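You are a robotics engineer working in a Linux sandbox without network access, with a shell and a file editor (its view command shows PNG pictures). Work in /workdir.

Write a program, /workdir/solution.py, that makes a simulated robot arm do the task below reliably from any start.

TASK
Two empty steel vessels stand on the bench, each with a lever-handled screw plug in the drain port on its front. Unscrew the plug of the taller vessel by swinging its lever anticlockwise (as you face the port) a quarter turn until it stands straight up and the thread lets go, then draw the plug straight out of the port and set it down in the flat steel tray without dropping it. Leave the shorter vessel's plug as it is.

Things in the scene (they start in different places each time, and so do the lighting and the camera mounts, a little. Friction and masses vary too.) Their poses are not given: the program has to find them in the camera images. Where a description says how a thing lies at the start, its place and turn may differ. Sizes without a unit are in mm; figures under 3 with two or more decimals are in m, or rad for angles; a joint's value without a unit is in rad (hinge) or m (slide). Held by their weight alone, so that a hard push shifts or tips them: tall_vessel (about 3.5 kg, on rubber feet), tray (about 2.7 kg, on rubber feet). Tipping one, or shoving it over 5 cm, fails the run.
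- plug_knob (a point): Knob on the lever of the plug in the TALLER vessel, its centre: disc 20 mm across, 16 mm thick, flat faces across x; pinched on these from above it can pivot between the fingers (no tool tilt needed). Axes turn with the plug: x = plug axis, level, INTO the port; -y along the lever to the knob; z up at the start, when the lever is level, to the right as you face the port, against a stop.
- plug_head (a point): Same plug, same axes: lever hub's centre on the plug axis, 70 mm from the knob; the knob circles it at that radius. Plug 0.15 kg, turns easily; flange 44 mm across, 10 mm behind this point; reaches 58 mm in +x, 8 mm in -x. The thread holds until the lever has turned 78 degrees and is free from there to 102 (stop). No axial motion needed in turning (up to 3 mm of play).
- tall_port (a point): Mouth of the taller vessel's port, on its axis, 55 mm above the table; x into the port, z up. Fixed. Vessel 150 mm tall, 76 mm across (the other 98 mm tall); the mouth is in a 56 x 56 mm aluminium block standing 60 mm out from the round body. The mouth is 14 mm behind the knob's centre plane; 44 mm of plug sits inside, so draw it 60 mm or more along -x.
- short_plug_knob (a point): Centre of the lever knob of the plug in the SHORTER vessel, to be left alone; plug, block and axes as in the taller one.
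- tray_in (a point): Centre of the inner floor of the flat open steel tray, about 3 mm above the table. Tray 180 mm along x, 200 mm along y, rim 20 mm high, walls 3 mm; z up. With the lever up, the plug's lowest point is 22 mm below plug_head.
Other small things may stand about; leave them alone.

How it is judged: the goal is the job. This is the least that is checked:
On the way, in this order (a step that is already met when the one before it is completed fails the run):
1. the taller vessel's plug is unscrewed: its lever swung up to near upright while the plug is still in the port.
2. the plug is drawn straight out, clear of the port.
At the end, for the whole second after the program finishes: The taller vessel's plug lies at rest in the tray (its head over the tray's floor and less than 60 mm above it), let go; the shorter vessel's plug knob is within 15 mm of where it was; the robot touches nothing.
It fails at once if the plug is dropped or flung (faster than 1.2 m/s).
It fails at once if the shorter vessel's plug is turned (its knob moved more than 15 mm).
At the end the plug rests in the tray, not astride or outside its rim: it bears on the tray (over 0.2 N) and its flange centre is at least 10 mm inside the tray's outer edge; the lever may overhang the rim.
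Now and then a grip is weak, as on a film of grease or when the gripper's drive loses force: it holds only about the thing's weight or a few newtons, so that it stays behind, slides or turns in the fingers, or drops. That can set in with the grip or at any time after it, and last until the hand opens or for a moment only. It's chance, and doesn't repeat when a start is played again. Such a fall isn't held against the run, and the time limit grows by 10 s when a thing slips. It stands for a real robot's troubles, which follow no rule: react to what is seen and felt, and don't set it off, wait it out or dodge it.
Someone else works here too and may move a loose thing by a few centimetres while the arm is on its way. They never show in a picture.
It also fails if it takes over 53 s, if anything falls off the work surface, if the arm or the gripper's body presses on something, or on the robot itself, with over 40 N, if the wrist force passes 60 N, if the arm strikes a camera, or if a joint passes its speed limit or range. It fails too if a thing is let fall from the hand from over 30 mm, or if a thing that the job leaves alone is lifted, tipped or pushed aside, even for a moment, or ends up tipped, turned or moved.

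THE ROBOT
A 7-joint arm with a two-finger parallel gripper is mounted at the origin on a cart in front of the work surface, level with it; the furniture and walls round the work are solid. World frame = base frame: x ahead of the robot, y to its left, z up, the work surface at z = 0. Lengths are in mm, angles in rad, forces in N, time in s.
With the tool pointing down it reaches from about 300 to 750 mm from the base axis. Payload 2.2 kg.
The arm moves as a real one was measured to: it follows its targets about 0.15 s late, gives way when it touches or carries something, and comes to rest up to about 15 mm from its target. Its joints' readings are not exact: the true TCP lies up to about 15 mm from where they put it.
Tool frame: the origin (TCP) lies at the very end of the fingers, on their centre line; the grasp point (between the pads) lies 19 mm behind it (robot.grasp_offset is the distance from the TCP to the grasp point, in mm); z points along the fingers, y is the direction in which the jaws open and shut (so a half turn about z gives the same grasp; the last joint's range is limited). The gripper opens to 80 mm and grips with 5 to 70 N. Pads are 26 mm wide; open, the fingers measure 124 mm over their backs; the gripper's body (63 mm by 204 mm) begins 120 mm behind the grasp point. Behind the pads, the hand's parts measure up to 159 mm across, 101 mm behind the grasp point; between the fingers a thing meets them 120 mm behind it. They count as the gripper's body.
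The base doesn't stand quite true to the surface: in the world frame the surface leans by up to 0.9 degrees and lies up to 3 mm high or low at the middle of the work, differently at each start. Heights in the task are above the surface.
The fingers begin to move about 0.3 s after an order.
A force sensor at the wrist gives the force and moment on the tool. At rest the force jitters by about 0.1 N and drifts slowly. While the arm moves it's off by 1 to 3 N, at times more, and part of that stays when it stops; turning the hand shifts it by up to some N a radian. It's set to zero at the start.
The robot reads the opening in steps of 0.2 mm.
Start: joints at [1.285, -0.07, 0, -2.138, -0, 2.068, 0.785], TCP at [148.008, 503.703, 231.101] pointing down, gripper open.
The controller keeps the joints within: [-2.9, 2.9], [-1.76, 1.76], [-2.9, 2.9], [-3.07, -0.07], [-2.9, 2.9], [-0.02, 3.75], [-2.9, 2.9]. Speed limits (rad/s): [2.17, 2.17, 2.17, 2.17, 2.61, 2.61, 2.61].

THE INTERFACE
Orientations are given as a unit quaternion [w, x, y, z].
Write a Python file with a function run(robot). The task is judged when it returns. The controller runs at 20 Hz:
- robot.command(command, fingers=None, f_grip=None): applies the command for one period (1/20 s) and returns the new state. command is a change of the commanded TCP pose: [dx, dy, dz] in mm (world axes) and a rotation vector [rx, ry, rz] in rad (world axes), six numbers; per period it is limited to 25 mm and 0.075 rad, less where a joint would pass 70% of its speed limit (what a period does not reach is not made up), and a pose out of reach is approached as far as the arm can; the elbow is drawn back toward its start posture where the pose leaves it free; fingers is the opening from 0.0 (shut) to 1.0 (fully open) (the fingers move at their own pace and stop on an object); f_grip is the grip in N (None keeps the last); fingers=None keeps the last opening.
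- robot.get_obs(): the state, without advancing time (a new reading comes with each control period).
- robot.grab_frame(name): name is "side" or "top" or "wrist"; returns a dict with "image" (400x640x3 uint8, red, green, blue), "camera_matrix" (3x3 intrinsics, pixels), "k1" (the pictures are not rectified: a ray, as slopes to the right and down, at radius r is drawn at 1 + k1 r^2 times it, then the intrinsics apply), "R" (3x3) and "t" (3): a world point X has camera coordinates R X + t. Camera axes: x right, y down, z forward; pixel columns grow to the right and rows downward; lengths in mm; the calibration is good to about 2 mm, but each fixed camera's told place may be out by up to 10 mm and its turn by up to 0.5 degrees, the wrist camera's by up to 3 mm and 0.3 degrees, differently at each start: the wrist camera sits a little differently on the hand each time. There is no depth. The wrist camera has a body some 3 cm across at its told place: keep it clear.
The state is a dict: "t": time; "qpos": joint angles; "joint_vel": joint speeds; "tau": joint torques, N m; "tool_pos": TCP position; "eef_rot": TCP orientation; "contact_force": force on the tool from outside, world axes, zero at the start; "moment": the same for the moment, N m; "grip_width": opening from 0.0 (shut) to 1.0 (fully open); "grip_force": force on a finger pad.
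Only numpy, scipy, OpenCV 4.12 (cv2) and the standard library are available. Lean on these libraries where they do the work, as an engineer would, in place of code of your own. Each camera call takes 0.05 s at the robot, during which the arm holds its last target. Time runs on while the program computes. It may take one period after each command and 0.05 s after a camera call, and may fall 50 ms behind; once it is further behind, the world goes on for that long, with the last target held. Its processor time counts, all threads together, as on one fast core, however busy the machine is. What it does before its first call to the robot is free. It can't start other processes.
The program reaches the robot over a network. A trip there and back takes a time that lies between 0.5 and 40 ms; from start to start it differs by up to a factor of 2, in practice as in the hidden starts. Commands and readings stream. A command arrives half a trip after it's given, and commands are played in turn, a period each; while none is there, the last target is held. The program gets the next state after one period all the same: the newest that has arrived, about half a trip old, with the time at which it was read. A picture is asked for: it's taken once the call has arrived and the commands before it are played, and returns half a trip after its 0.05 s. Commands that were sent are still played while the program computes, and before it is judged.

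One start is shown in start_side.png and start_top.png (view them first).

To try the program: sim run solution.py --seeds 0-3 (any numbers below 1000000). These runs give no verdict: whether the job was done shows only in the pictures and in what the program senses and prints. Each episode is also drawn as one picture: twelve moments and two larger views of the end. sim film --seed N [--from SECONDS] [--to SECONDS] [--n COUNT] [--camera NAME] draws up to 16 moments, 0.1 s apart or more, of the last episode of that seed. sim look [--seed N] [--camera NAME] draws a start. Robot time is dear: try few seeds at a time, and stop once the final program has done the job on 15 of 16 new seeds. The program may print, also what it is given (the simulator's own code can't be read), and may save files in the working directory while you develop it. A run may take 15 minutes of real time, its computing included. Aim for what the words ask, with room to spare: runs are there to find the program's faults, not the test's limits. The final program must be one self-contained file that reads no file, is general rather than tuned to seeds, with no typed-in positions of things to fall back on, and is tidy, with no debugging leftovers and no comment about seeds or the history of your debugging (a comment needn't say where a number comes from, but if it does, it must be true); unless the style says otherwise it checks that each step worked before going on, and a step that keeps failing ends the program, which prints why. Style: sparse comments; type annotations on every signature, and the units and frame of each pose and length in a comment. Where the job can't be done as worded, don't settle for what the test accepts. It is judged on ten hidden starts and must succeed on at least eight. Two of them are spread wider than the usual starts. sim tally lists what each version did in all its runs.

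View /workdir/start_side.png

View /workdir/start_top.png

```bash
cd /workdir; ls -la; sim --help; sim run --help; sim look --help; sim film --help; nproc; python3 -V
```

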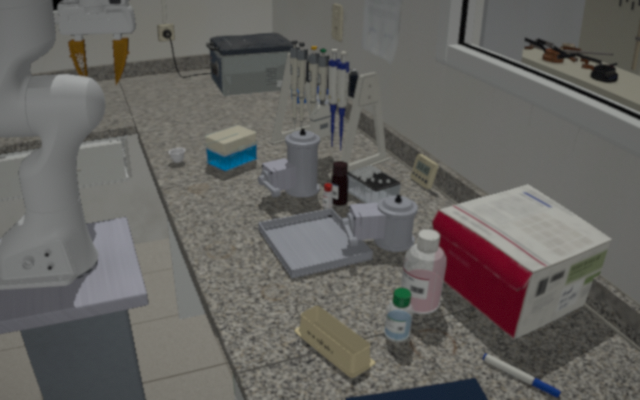

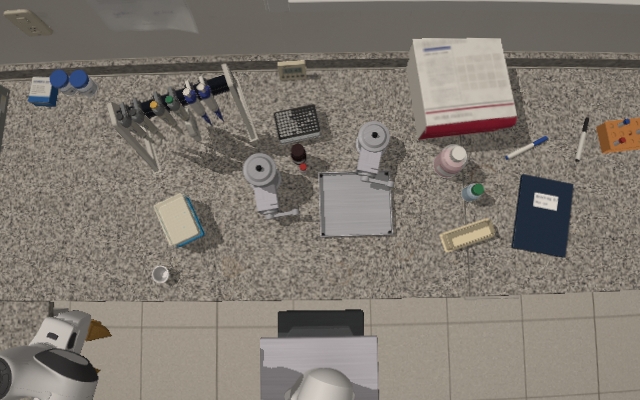

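```text
total 724
drwxr-xr-x  3 agent agent   4096 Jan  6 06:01 .
drwxr-xr-x 23 root  root    4096 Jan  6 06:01 ..
drwxr-xr-x  2 agent agent   4096 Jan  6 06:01 pics
-rw-r--r--  1 agent agent 303666 Jan  1  1970 start_side.png
-rw-r--r--  1 agent agent 418425 Jan  1  1970 start_top.png
usage: sim [-h] {run,look,film,tally} ...

positional arguments:
  {run,look,film,tally}

options:
  -h, --help            show this help message and exit
usage: sim run [-h] [--seeds SEEDS] [--film] program

positional arguments:
  program

options:
  -h, --help     show this help message and exit
  --seeds SEEDS
  --film
usage: sim look [-h] [--seed SEED] [--camera CAMERA]

options:
  -h, --help       show this help message and exit
  --seed SEED
  --camera CAMERA
usage: sim film [-h] [--seed SEED] [--from START] [--to STOP] [--n N]
                [--camera CAMERA]

options:
  -h, --help       show this help message and exit
  --seed SEED
  --from START
  --to STOP
  --n N
  --camera CAMERA
4
Python 3.13.15
```

```bash
cd /workdir; for s in 0 1 2 3; do sim look --seed $s; done; sim look --seed 0 --camera wrist; ls -la pics; sim tally; python3 -c "import cv2,scipy,numpy;print(cv2.__version__,scipy.__version__,numpy.__version__)"; pip list 2>/dev/null
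```

```text
picture: /workdir/pics/look_1.png
picture: /workdir/pics/look_2.png
picture: /workdir/pics/look_3.png
picture: /workdir/pics/look_4.png
picture: /workdir/pics/look_5.png
total 1720
drwxr-xr-x 2 agent agent   4096 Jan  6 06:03 .
drwxr-xr-x 3 agent agent   4096 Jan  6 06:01 ..
-rw-r--r-- 1 agent agent 319814 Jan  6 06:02 look_1.png
-rw-r--r-- 1 agent agent 325509 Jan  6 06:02 look_2.png
-rw-r--r-- 1 agent agent 329611 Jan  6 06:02 look_3.png
-rw-r--r-- 1 agent agent 322556 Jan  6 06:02 look_4.png
-rw-r--r-- 1 agent agent 443365 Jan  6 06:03 look_5.png
no runs yet
4.12.0 1.16.1 2.3.5
```

View /workdir/pics/look_1.png

View /workdir/pics/look_2.png

View /workdir/pics/look_5.png

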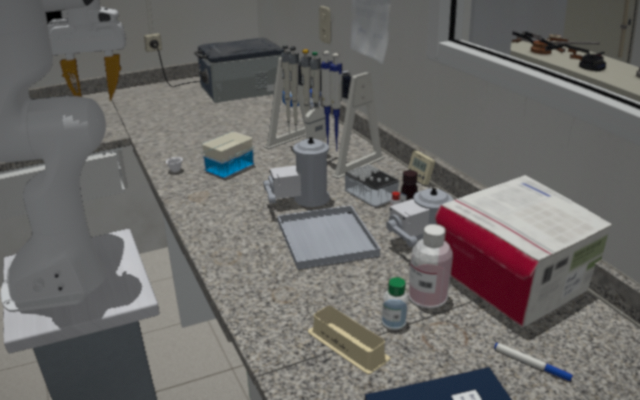

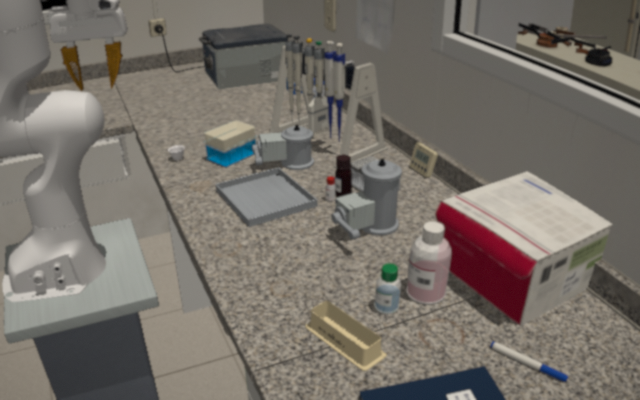

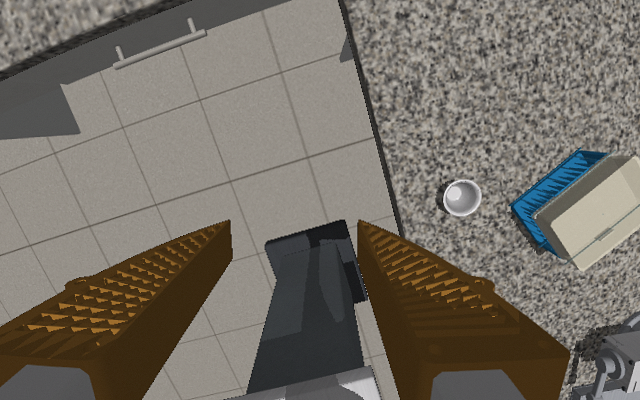

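```bash
cd /workdir; mkdir -p dev data; cat > dev/probe0.py <<'E'
import numpy as np, pickle, time, os
def run(robot):
    o=robot.get_obs()
    fr={n:robot.grab_frame(n) for n in ("top","side","wrist")}
    k=len([f for f in os.listdir('/workdir/data') if f.startswith('s0_')])
    pickle.dump((o,fr),open(f'/workdir/data/s0_{k}_{os.getpid()}.pkl','wb'))
    print(k,os.getpid())
    if k==0:
        print(o, [a for a in dir(robot) if not a.startswith('_')], robot.grasp_offset)
        for n,f in fr.items():
            print(n,{a:b for a,b in f.items() if a!='image'}, -f['R'].T@f['t'])
E
time sim run dev/probe0.py --seeds 0-11; ls data pics
```

```text
seed 0: ran (1.49 s)
  peaks (forces smoothed over 0.04 s; joint_speed as a share of its limit): {'wrist_N': 0.03, 'joint_speed': 0.0}
  printed:
    1 1009
seed 1: ran (1.51 s)
  peaks (forces smoothed over 0.04 s; joint_speed as a share of its limit): {'wrist_N': 0.04, 'joint_speed': 0.0}
  printed:
    0 1006
    {'t': 0.0, 'qpos': array([ 1.28500115e+00, -6.63334772e-02,  5.00583679e-05, -2.13726853e+00,
            1.05021815e-06,  2.06793725e+00,  7.84998006e-01]), 'joint_vel': array([-0.00223959,  0.00026648,  0.00220171,  0.00177104,  0.00129067,
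            0.00237036,  0.00099248]), 'tau': array([ -0.36894764, -28.60674887,  -0.39976926,  23.11361204,
             0.56896253,   2.49989183,  -0.06935603]), 'tool_pos': array([147.97324509, 503.67838372, 229.46005172]), 'eef_rot': array([ 0.00089913,  0.80058361,  0.59921919, -0.00119928]), 'contact_force': array([0., 0., 0.]), 'moment': array([ 0.00203435, -0.0046545 ,  0.00137708]), 'grip_force': 0.0, 'grip_width': 1.0005093167701864} ['PlanningError', 'command', 'get_obs', 'grab_frame', 'grasp_offset'] 18.9
    top {'camera_matrix': array([[502.17301258,   0.        , 320.84369697],
           [  0.        , 502.17301258, 191.38266051],
           [  0.        ,   0.        ,   1.        ]]), 'k1': -0.09979615270110777, 'R': array([[-0.01895212, -0.99981776,  0.00229258],
           [-0.99101895,  0.01848165, -0.13243818],
           [ 0.13237167, -0.00478198, -0.99118862]]), 't': array([-2.43392097e-01,  5.26024599e+02,  1.30969206e+03])} [ 347.92960723   -3.70223123 1367.81816008]
    side {'camera_matrix': array([[582.44652514,   0.        , 312.3763304 ],
           [  0.        , 582.44652514, 198.38544412],
           [  0.        ,   0.        ,   1.        ]]), 'k1': -0.2003210459563605, 'R': array([[ 0.90879373, -0.41668442, -0.02163438],
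           [-0.22509979, -0.44596777, -0.86628104],
           [ 0.35131758,  0.79214067, -0.49908829]]), 't': array([-506.77281959,  146.93285878, 1172.98837218])} [   81.53508194 -1074.80881642   701.74619022]
    wrist {'camera_matrix': array([[305.79235219,   0.        , 317.78432206],
           [  0.        , 305.79235219, 199.94513706],
           [  0.        ,   0.        ,   1.        ]]), 'k1': -0.05712185660912925, 'R': array([[ 0.95960745, -0.28133986, -0.00119248],
           [-0.27373826, -0.93464155,  0.22696374],
           [-0.06496849, -0.21746967, -0.97390248]]), 't': array([-15.86739766, 481.68659691, 537.00339287])} [181.97082303 562.52212452 413.64462393]
seed 2: ran (1.51 s)
  peaks (forces smoothed over 0.04 s; joint_speed as a share of its limit): {'wrist_N': 0.05, 'joint_speed': 0.0}
  printed:
    3 1005
seed 3: ran (1.5 s)
  peaks (forces smoothed over 0.04 s; joint_speed as a share of its limit): {'wrist_N': 0.05, 'joint_speed': 0.0}
  printed:
    2 1007
seed 4: ran (1.56 s, 0.05 s of it while the program computed)
  peaks (forces smoothed over 0.04 s; joint_speed as a share of its limit): {'wrist_N': 0.05, 'joint_speed': 0.0}
  printed:
    5 1037
seed 5: ran (1.52 s)
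  peaks (forces smoothed over 0.04 s; joint_speed as a share of its limit): {'wrist_N': 0.04, 'joint_speed': 0.0}
  printed:
    4 1039
seed 6: ran (1.51 s)
  peaks (forces smoothed over 0.04 s; joint_speed as a share of its limit): {'wrist_N': 0.06, 'joint_speed': 0.0}
  printed:
    6 1043
seed 7: ran (1.5 s)
  peaks (forces smoothed over 0.04 s; joint_speed as a share of its limit): {'wrist_N': 0.08, 'joint_speed': 0.0}
  printed:
    7 1046
seed 8: ran (1.52 s)
  peaks (forces smoothed over 0.04 s; joint_speed as a share of its limit): {'wrist_N': 0.05, 'joint_speed': 0.0}
  printed:
    8 1070
seed 9: ran (1.51 s)
  peaks (forces smoothed over 0.04 s; joint_speed as a share of its limit): {'wrist_N': 0.04, 'joint_speed': 0.0}
  printed:
    10 1073
seed 10: ran (1.52 s)
  peaks (forces smoothed over 0.04 s; joint_speed as a share of its limit): {'wrist_N': 0.05, 'joint_speed': 0.0}
  printed:
    9 1076
seed 11: ran (1.51 s)
  peaks (forces smoothed over 0.04 s; joint_speed as a share of its limit): {'wrist_N': 0.04, 'joint_speed': 0.0}
  printed:
    11 1089
12 run
data:
s0_0_1006.pkl
s0_10_1073.pkl
s0_11_1089.pkl
s0_1_1009.pkl
s0_2_1007.pkl
s0_3_1005.pkl
s0_4_1039.pkl
s0_5_1037.pkl
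s0_6_1043.pkl
s0_7_1046.pkl
s0_8_1070.pkl
s0_9_1076.pkl

pics:
look_1.png
look_2.png
look_3.png
look_4.png
look_5.png

real	1m11.452s
user	0m0.042s
sys	0m0.012s
```

```bash
cd /workdir; mv "12 run" x 2>/dev/null; ls; cd data; i=0; for k in 1 0 3 2 5 4 6 7 8 10 9 11; do mv s0_${k}_*.pkl start$i.pkl; i=$((i+1)); done; cd ..; cat > dev/m.py <<'E'
import pickle,cv2,numpy as np
from scipy.spatial.transform import Rotation as Ro
ims=[];ims2=[]
for i in range(12):
    o,fr=pickle.load(open(f'data/start{i}.pkl','rb'))
    ims.append(cv2.resize(fr['top']['image'][70:290,180:480,::-1],None,fx=1.6,fy=1.6,interpolation=cv2.INTER_CUBIC))
    ims2.append(cv2.resize(fr['side']['image'][90:310,190:490,::-1],None,fx=1.6,fy=1.6,interpolation=cv2.INTER_CUBIC))
    f=fr['wrist'];Rt=Ro.from_quat(o['eef_rot'],scalar_first=True).as_matrix()
    print(i,(-fr['top']['R'].T@fr['top']['t']).round(),(-fr['side']['R'].T@fr['side']['t']).round(),(Rt.T@(-f['R'].T@f['t']-o['tool_pos'])).round(1),Ro.from_matrix(Rt.T@f['R'].T).as_euler('ZXY',degrees=True).round(1),f['camera_matrix'][0,0].round(),round(f['k1'],3))
print(Rt, Rt.T@f['R'].T)
cv2.imwrite('pics/m_top.png',np.vstack([np.hstack(ims[i:i+4]) for i in (0,4,8)]))
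cv2.imwrite('pics/m_side.png',np.vstack([np.hstack(ims2[i:i+4]) for i in (0,4,8)]))
E
python3 dev/m.py
```

View /workdir/pics/m_top.png

View /workdir/pics/m_side.png

```text
data
dev
pics
start_side.png
start_top.png
0 [ 336.   -7. 1376.] [   55. -1086.   665.] [  65.5   16.  -184.4] [ 90.  -12.9  -0.1] 306.0 -0.057
1 [ 348.   -4. 1368.] [   82. -1075.   702.] [  65.5   16.  -184.4] [ 90.  -12.9  -0.1] 306.0 -0.057
2 [ 317.  -29. 1397.] [   77. -1085.   678.] [  65.5   16.  -184.4] [ 90.  -12.9  -0.1] 306.0 -0.057
3 [ 315.  -20. 1387.] [   45. -1082.   674.] [  65.5   16.  -184.4] [ 90.  -12.9  -0.1] 306.0 -0.057
4 [ 346.   -4. 1365.] [   68. -1074.   706.] [  65.5   16.  -184.4] [ 90.  -12.9  -0.1] 306.0 -0.057
5 [ 310.  -26. 1391.] [   82. -1095.   669.] [  65.5   16.  -184.4] [ 90.  -12.9  -0.1] 306.0 -0.057
6 [ 331.  -29. 1400.] [   64. -1083.   704.] [  65.5   16.  -184.4] [ 90.  -12.9  -0.1] 306.0 -0.057
7 [ 322.  -15. 1363.] [   51. -1105.   653.] [  65.5   16.  -184.4] [ 90.  -12.9  -0.1] 306.0 -0.057
8 [ 3.160e+02 -1.000e+00  1.388e+03] [   86. -1073.   695.] [  65.5   16.  -184.4] [ 90.  -12.9  -0.1] 306.0 -0.057
9 [ 324.   -3. 1393.] [   80. -1095.   687.] [  65.5   16.  -184.4] [ 90.  -12.9  -0.1] 306.0 -0.057
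10 [ 337.  -22. 1400.] [   76. -1060.   674.] [  65.5   16.  -184.4] [ 90.  -12.9  -0.1] 306.0 -0.057
11 [ 300.   -3. 1361.] [   58. -1080.   681.] [  65.5   16.  -184.4] [ 90.  -12.9  -0.1] 306.0 -0.057
[[ 2.81920293e-01  9.59437453e-01 -8.49401650e-04]
 [ 9.59433136e-01 -2.81921573e-01 -2.87828310e-03]
 [-3.00099726e-03 -3.49767486e-06 -9.99995497e-01]] [[ 5.60333915e-04 -9.74579537e-01 -2.24041095e-01]
 [ 9.99999134e-01  8.12806889e-04 -1.03468309e-03]
 [ 1.19048311e-03 -2.24040321e-01  9.74579149e-01]]
```

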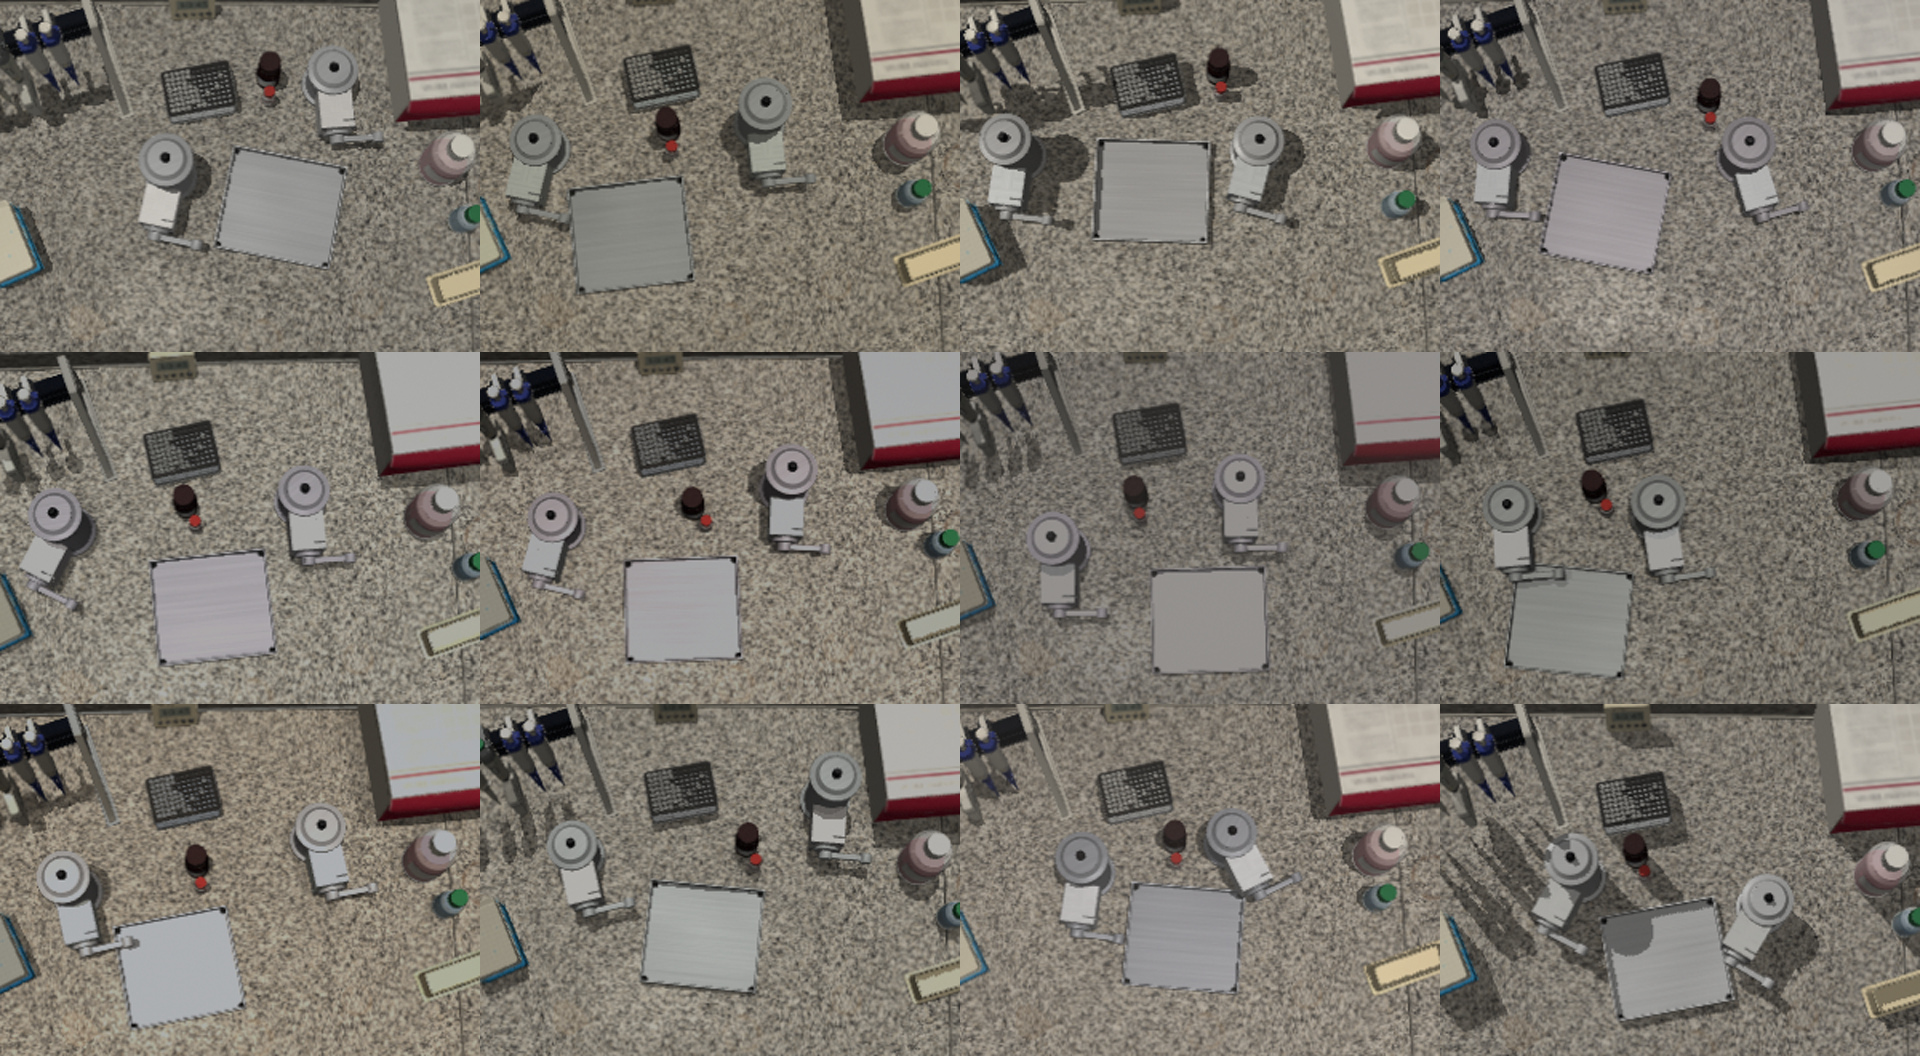

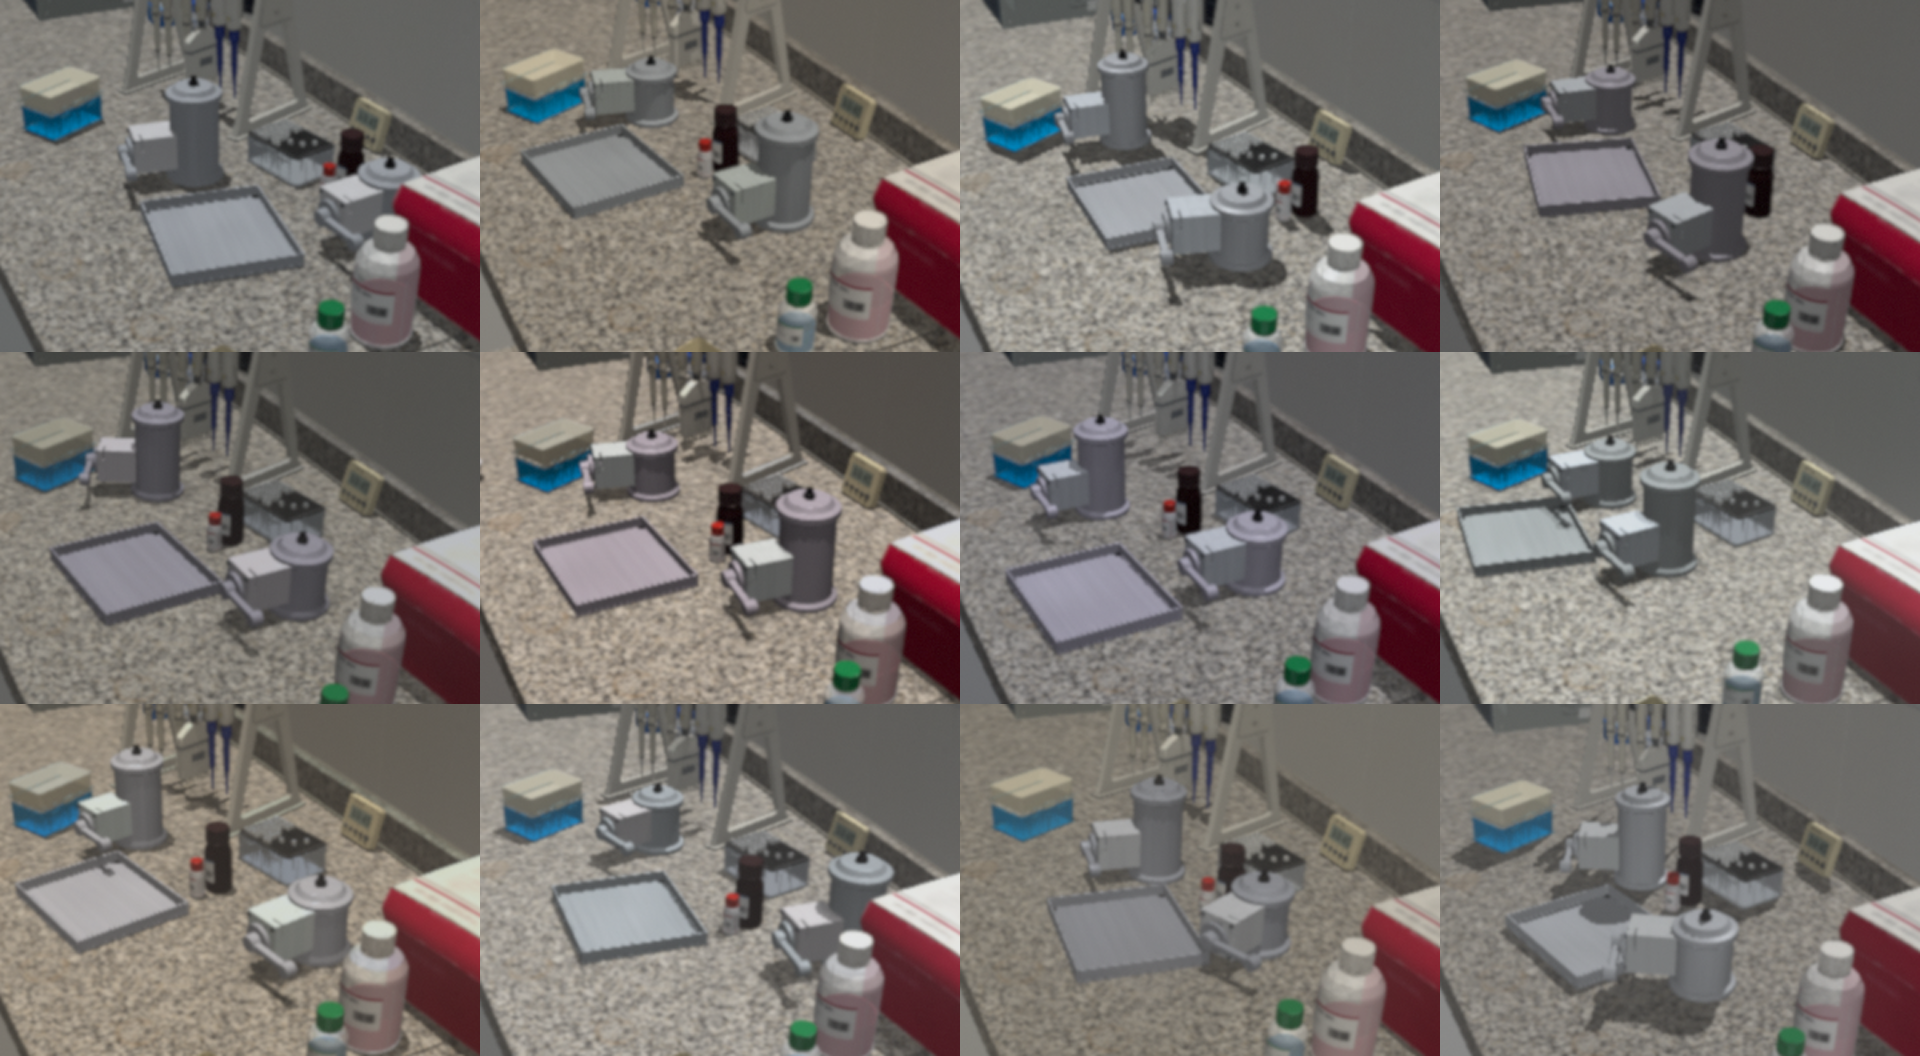

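```bash
cd /workdir; cat > dev/geo.py <<'E'
import numpy as np, cv2
def project(f,X):
    c=np.asarray(X,float)@f['R'].T+f['t']; p=c[...,:2]/c[...,2:]
    p=p*(1+f['k1']*(p**2).sum(-1,keepdims=True)); K=f['camera_matrix']
    return p*K[[0,1],[0,1]]+K[:2,2]
def ray(f,uv):
    K=f['camera_matrix']; d=(np.asarray(uv,float)-K[:2,2])/K[[0,1],[0,1]]; p=d.copy()
    for _ in range(8): p=d/(1+f['k1']*(p**2).sum(-1,keepdims=True))
    return -f['R'].T@f['t'], np.concatenate([p,np.ones_like(p[...,:1])],-1)@f['R']
def onz(f,uv,z):
    c,d=ray(f,uv); return c+d*((z-c[2])/d[...,2:])
E
cat > dev/m2.py <<'E'
import pickle,sys; sys.path.insert(0,'dev')
from geo import *
for i in range(12):
    o,fr=pickle.load(open(f'data/start{i}.pkl','rb'))
    f=fr['top'];g=cv2.GaussianBlur(f['image'].max(2).astype(np.float32),(0,0),0.8)
    k=np.zeros((15,15),np.uint8);cv2.circle(k,(7,7),5,1,1);cv2.circle(k,(7,7),6,1,1)
    r=(cv2.erode(g,k)-g)/(cv2.blur(g,(15,15))+5)
    pk=np.argwhere((r==cv2.dilate(r,np.ones((15,15))))&(r>0.25))
    print(i,[(onz(f,p[::-1],140)[:2].round().tolist(),round(float(r[tuple(p)]),2)) for p in sorted(pk,key=lambda p:-r[tuple(p)])[:5]])
E
python3 dev/m2.py
```

```text
0 [([607.0, 96.0], 0.73), ([754.0, -172.0], 0.72), ([584.0, -181.0], 0.42), ([617.0, -17.0], 0.4), ([471.0, 13.0], 0.33)]
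1 [([606.0, 258.0], 0.78), ([658.0, -106.0], 0.73), ([670.0, -852.0], 0.49), ([369.0, 183.0], 0.43), ([594.0, -669.0], 0.43)]
2 [([621.0, -132.0], 0.76), ([635.0, 282.0], 0.64), ([621.0, 123.0], 0.39), ([680.0, -869.0], 0.39), ([604.0, -685.0], 0.39)]
3 [([616.0, 261.0], 0.66), ([610.0, -149.0], 0.6), ([588.0, 147.0], 0.48), ([554.0, -18.0], 0.38), ([602.0, -695.0], 0.38)]
4 [([635.0, -144.0], 0.75), ([610.0, 250.0], 0.73), ([664.0, -865.0], 0.56), ([374.0, 85.0], 0.52), ([64.0, 786.0], 0.45)]
5 [([593.0, 232.0], 0.75), ([662.0, -158.0], 0.75), ([667.0, -864.0], 0.59), ([510.0, 108.0], 0.45), ([590.0, -681.0], 0.44)]
6 [([642.0, -107.0], 0.61), ([535.0, 192.0], 0.53), ([605.0, -693.0], 0.36), ([489.0, -142.0], 0.34), ([613.0, -501.0], 0.31)]
7 [([598.0, -22.0], 0.68), ([593.0, 213.0], 0.65), ([478.0, 24.0], 0.47), ([603.0, -683.0], 0.42), ([612.0, -490.0], 0.4)]
8 [([585.0, 238.0], 0.76), ([655.0, -181.0], 0.74), ([519.0, -17.0], 0.52), ([493.0, 149.0], 0.48), ([598.0, -693.0], 0.46)]
9 [([750.0, -207.0], 0.74), ([629.0, 225.0], 0.72), ([608.0, -686.0], 0.42), ([550.0, -80.0], 0.41), ([564.0, 87.0], 0.4)]
10 [([638.0, -108.0], 0.63), ([606.0, 137.0], 0.59), ([651.0, -889.0], 0.46), ([385.0, -100.0], 0.39), ([597.0, -677.0], 0.38)]
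11 [([540.0, -167.0], 0.66), ([603.0, 141.0], 0.62), ([502.0, 88.0], 0.51), ([534.0, -75.0], 0.39), ([585.0, -685.0], 0.34)]
```

```bash
cd /workdir; cat > dev/probe1.py <<'E'
import numpy as np, pickle, os, cv2
from scipy.spatial.transform import Rotation as Ro
E
cat dev/geo.py >> dev/probe1.py; cat >> dev/probe1.py <<'E'
def down(yaw): return Ro.from_euler('z',yaw)*Ro.from_euler('x',np.pi)
def run(robot):
    o=robot.get_obs(); log=[]; frames=[]
    S={'p':o['tool_pos'].copy(),'R':Ro.from_quat(o['eef_rot'],scalar_first=True)}
    def step(d,**k):
        o=robot.command(d,**k); log.append((S['p'].copy(),S['R'].as_quat(),o)); return o
    def move(p,R,v=300,settle=10):
        p=np.array(p,float);dp=p-S['p'];dr=(R*S['R'].inv()).as_rotvec()
        n=int(max(np.linalg.norm(dp)/v,np.linalg.norm(dr)/0.8,0.3)*1.5*20)
        s=np.linspace(0,1,n+1);s=3*s**2-2*s**3
        for a in np.diff(s):
            S['p']=S['p']+dp*a;S['R']=Ro.from_rotvec(dr*a)*S['R'];step(np.r_[dp*a,dr*a])
        for _ in range(settle): step(np.zeros(6))
    def snap(tag):
        frames.append((tag,robot.get_obs(),{n:robot.grab_frame(n) for n in ('wrist','top','side')}))
        o=robot.get_obs();print(tag,round(o['t'],1),(o['tool_pos']-S['p']).round(1),np.degrees((Ro.from_quat(o['eef_rot'],scalar_first=True)*S['R'].inv()).as_rotvec()).round(2),o['contact_force'].round(1),o['qpos'].round(2))
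    snap('start')
    f=frames[0][2]['top'];g=cv2.GaussianBlur(f['image'].max(2).astype(np.float32),(0,0),0.8)
    k=np.zeros((15,15),np.uint8);cv2.circle(k,(7,7),5,1,1);cv2.circle(k,(7,7),6,1,1)
    r=(cv2.erode(g,k)-g)/(cv2.blur(g,(15,15))+5)
    pk=np.argwhere((r==cv2.dilate(r,np.ones((15,15))))&(r>0.25))
    L=[onz(f,p[::-1],140) for p in sorted(pk,key=lambda p:-r[tuple(p)])[:2]]
    L.sort(key=lambda p:-p[1]); print(L)
    m=(L[0]+L[1])/2
    move([m[0]-90,m[1]+20,280],down(np.pi/2));snap('survey')
    for i,l in enumerate(L):
        move([l[0]-115,l[1]-65,220],down(np.pi/2));snap(f'high{i}')
        move([l[0]-125,l[1]-65,130],down(np.pi/2));snap(f'low{i}')
        move([l[0]-115,l[1]-65,220],down(np.pi/2),settle=0)
    for w in (0.5,0.2,0.0):
        for _ in range(20): step(np.zeros(6),fingers=w)
        snap(f'w{w}')
    pickle.dump((frames,log),open(f'/workdir/data/p1_{int(L[0][1])}.pkl','wb'))
E
time sim run dev/probe1.py --seeds 0-1; ls data pics
```

```text
seed 0: ran (15.82 s)
  peaks (forces smoothed over 0.04 s; joint_speed as a share of its limit): {'wrist_N': 3.46, 'joint_speed': 0.48}
  printed:
    start 0.2 [ 0.  0. -0.] [ 0. -0. -0.] [0.1 0.1 0.1] [ 1.28 -0.07  0.   -2.14 -0.    2.07  0.79]
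    [array([607.18581509,  96.06873791, 140.        ]), array([ 754.41448557, -172.25646538,  140.        ])]
    survey 4.3 [ 2.5 -0.8 -1.8] [-0.25 -1.01 -0.65] [-0.3  0.3  0.1] [ 0.35  0.1  -0.4  -1.82  0.04  1.93 -0.83]
    high0 5.6 [-3.4  2.4  1.1] [0.73 1.53 0.82] [-0.4 -0.  -0. ] [ 0.29 -0.15 -0.23 -2.24 -0.02  2.07 -0.72]
    low0 6.7 [-1.8 -2.  -2. ] [-0.46  0.95  0.67] [-0.4  0.3 -0. ] [ 0.23 -0.05 -0.17 -2.4  -0.02  2.33 -0.72]
    high1 9.3 [ 2.1 -0.7 -2.1] [-0.26 -0.77 -0.63] [-0.2 -0.1 -0. ] [-0.21  0.42 -0.18 -1.52  0.08  1.95 -1.18]
    low1 10.5 [ 1.   1.8 -1.6] [ 0.87  0.7  -0.86] [-0.3 -0.1 -0.1] [-0.26  0.49 -0.12 -1.64  0.08  2.11 -1.18]
    w0.5 12.1 [ 2.3  2.3 -2.8] [ 0.75 -0.6   0.57] [-0.2  0.2 -0.2] [-0.3   0.43 -0.08 -1.51  0.05  1.93 -1.18]
    w0.2 13.3 [ 2.4  2.3 -2.9] [ 0.78 -0.61  0.84] [-0.1  0.1 -0.1] [-0.31  0.43 -0.06 -1.51  0.04  1.93 -1.18]
    w0.0 14.5 [ 2.4  2.2 -2.9] [ 0.81 -0.61  1.01] [-0.4  0.3  0.1] [-0.32  0.43 -0.04 -1.51  0.04  1.93 -1.18]
seed 1: ran (15.68 s)
  peaks (forces smoothed over 0.04 s; joint_speed as a share of its limit): {'wrist_N': 3.31, 'joint_speed': 0.31}
  printed:
    start 0.2 [0. 0. 0.] [ 0. -0. -0.] [-0.  -0.1 -0.1] [ 1.29 -0.07  0.   -2.14  0.    2.07  0.79]
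    [array([606.22995262, 258.45427777, 140.        ]), array([ 658.03580679, -105.71078392,  140.        ])]
    survey 3.7 [ 2.6 -1.5 -1.1] [-0.32 -1.27 -0.68] [ 0.4  0.6 -0.3] [ 0.56 -0.04 -0.37 -1.98 -0.03  1.96 -0.58]
    high0 5.0 [-1.2 -2.3 -1.7] [-0.88  1.17  1.15] [0.2 0.2 0.1] [ 0.55 -0.04 -0.18 -2.13 -0.02  2.07 -0.42]
    low0 6.2 [-0.3 -2.5 -1.8] [-0.76  0.61  1.09] [-0.1  0.3 -0.1] [ 0.51  0.05 -0.13 -2.28 -0.    2.31 -0.42]
    high1 9.1 [ 1.3 -2.3 -1.6] [-0.71 -0.79 -0.57] [0.2 0.3 0.1] [-0.03  0.06 -0.28 -2.01  0.01  2.09 -1.09]
    low1 10.3 [-1.9 -1.6 -1.8] [-0.26  1.18 -0.57] [ 0.7 -0.   0.1] [-0.12  0.16 -0.2  -2.12  0.03  2.27 -1.11]
    w0.5 12.0 [ 2.7  2.4 -1.9] [ 0.77 -0.52 -0.14] [ 0.4 -0.1  0.1] [-0.19  0.07 -0.12 -2.    0.03  2.08 -1.11]
    w0.2 13.2 [ 2.8  2.9 -2. ] [ 0.91 -0.55 -0.12] [0.2 0.2 0.4] [-0.22  0.07 -0.09 -2.    0.03  2.08 -1.11]
    w0.0 14.4 [ 2.8  3.  -2.1] [ 0.93 -0.55 -0.06] [0.2 0.2 0.3] [-0.24  0.07 -0.07 -2.    0.03  2.08 -1.11]
seed 0 drawn, picture: /workdir/pics/film_14_0.png
seed 1 drawn, picture: /workdir/pics/film_14_1.png
2 run
data:
p1_258.pkl
p1_96.pkl
start0.pkl
start1.pkl
start10.pkl
start11.pkl
start2.pkl
start3.pkl
start4.pkl
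start5.pkl
start6.pkl
start7.pkl
start8.pkl
start9.pkl

pics:
film_14_0.png
film_14_1.png
look_1.png
look_2.png
look_3.png
look_4.png
look_5.png
m_side.png
m_top.png

real	1m0.706s
user	0m0.030s
sys	0m0.013s
```

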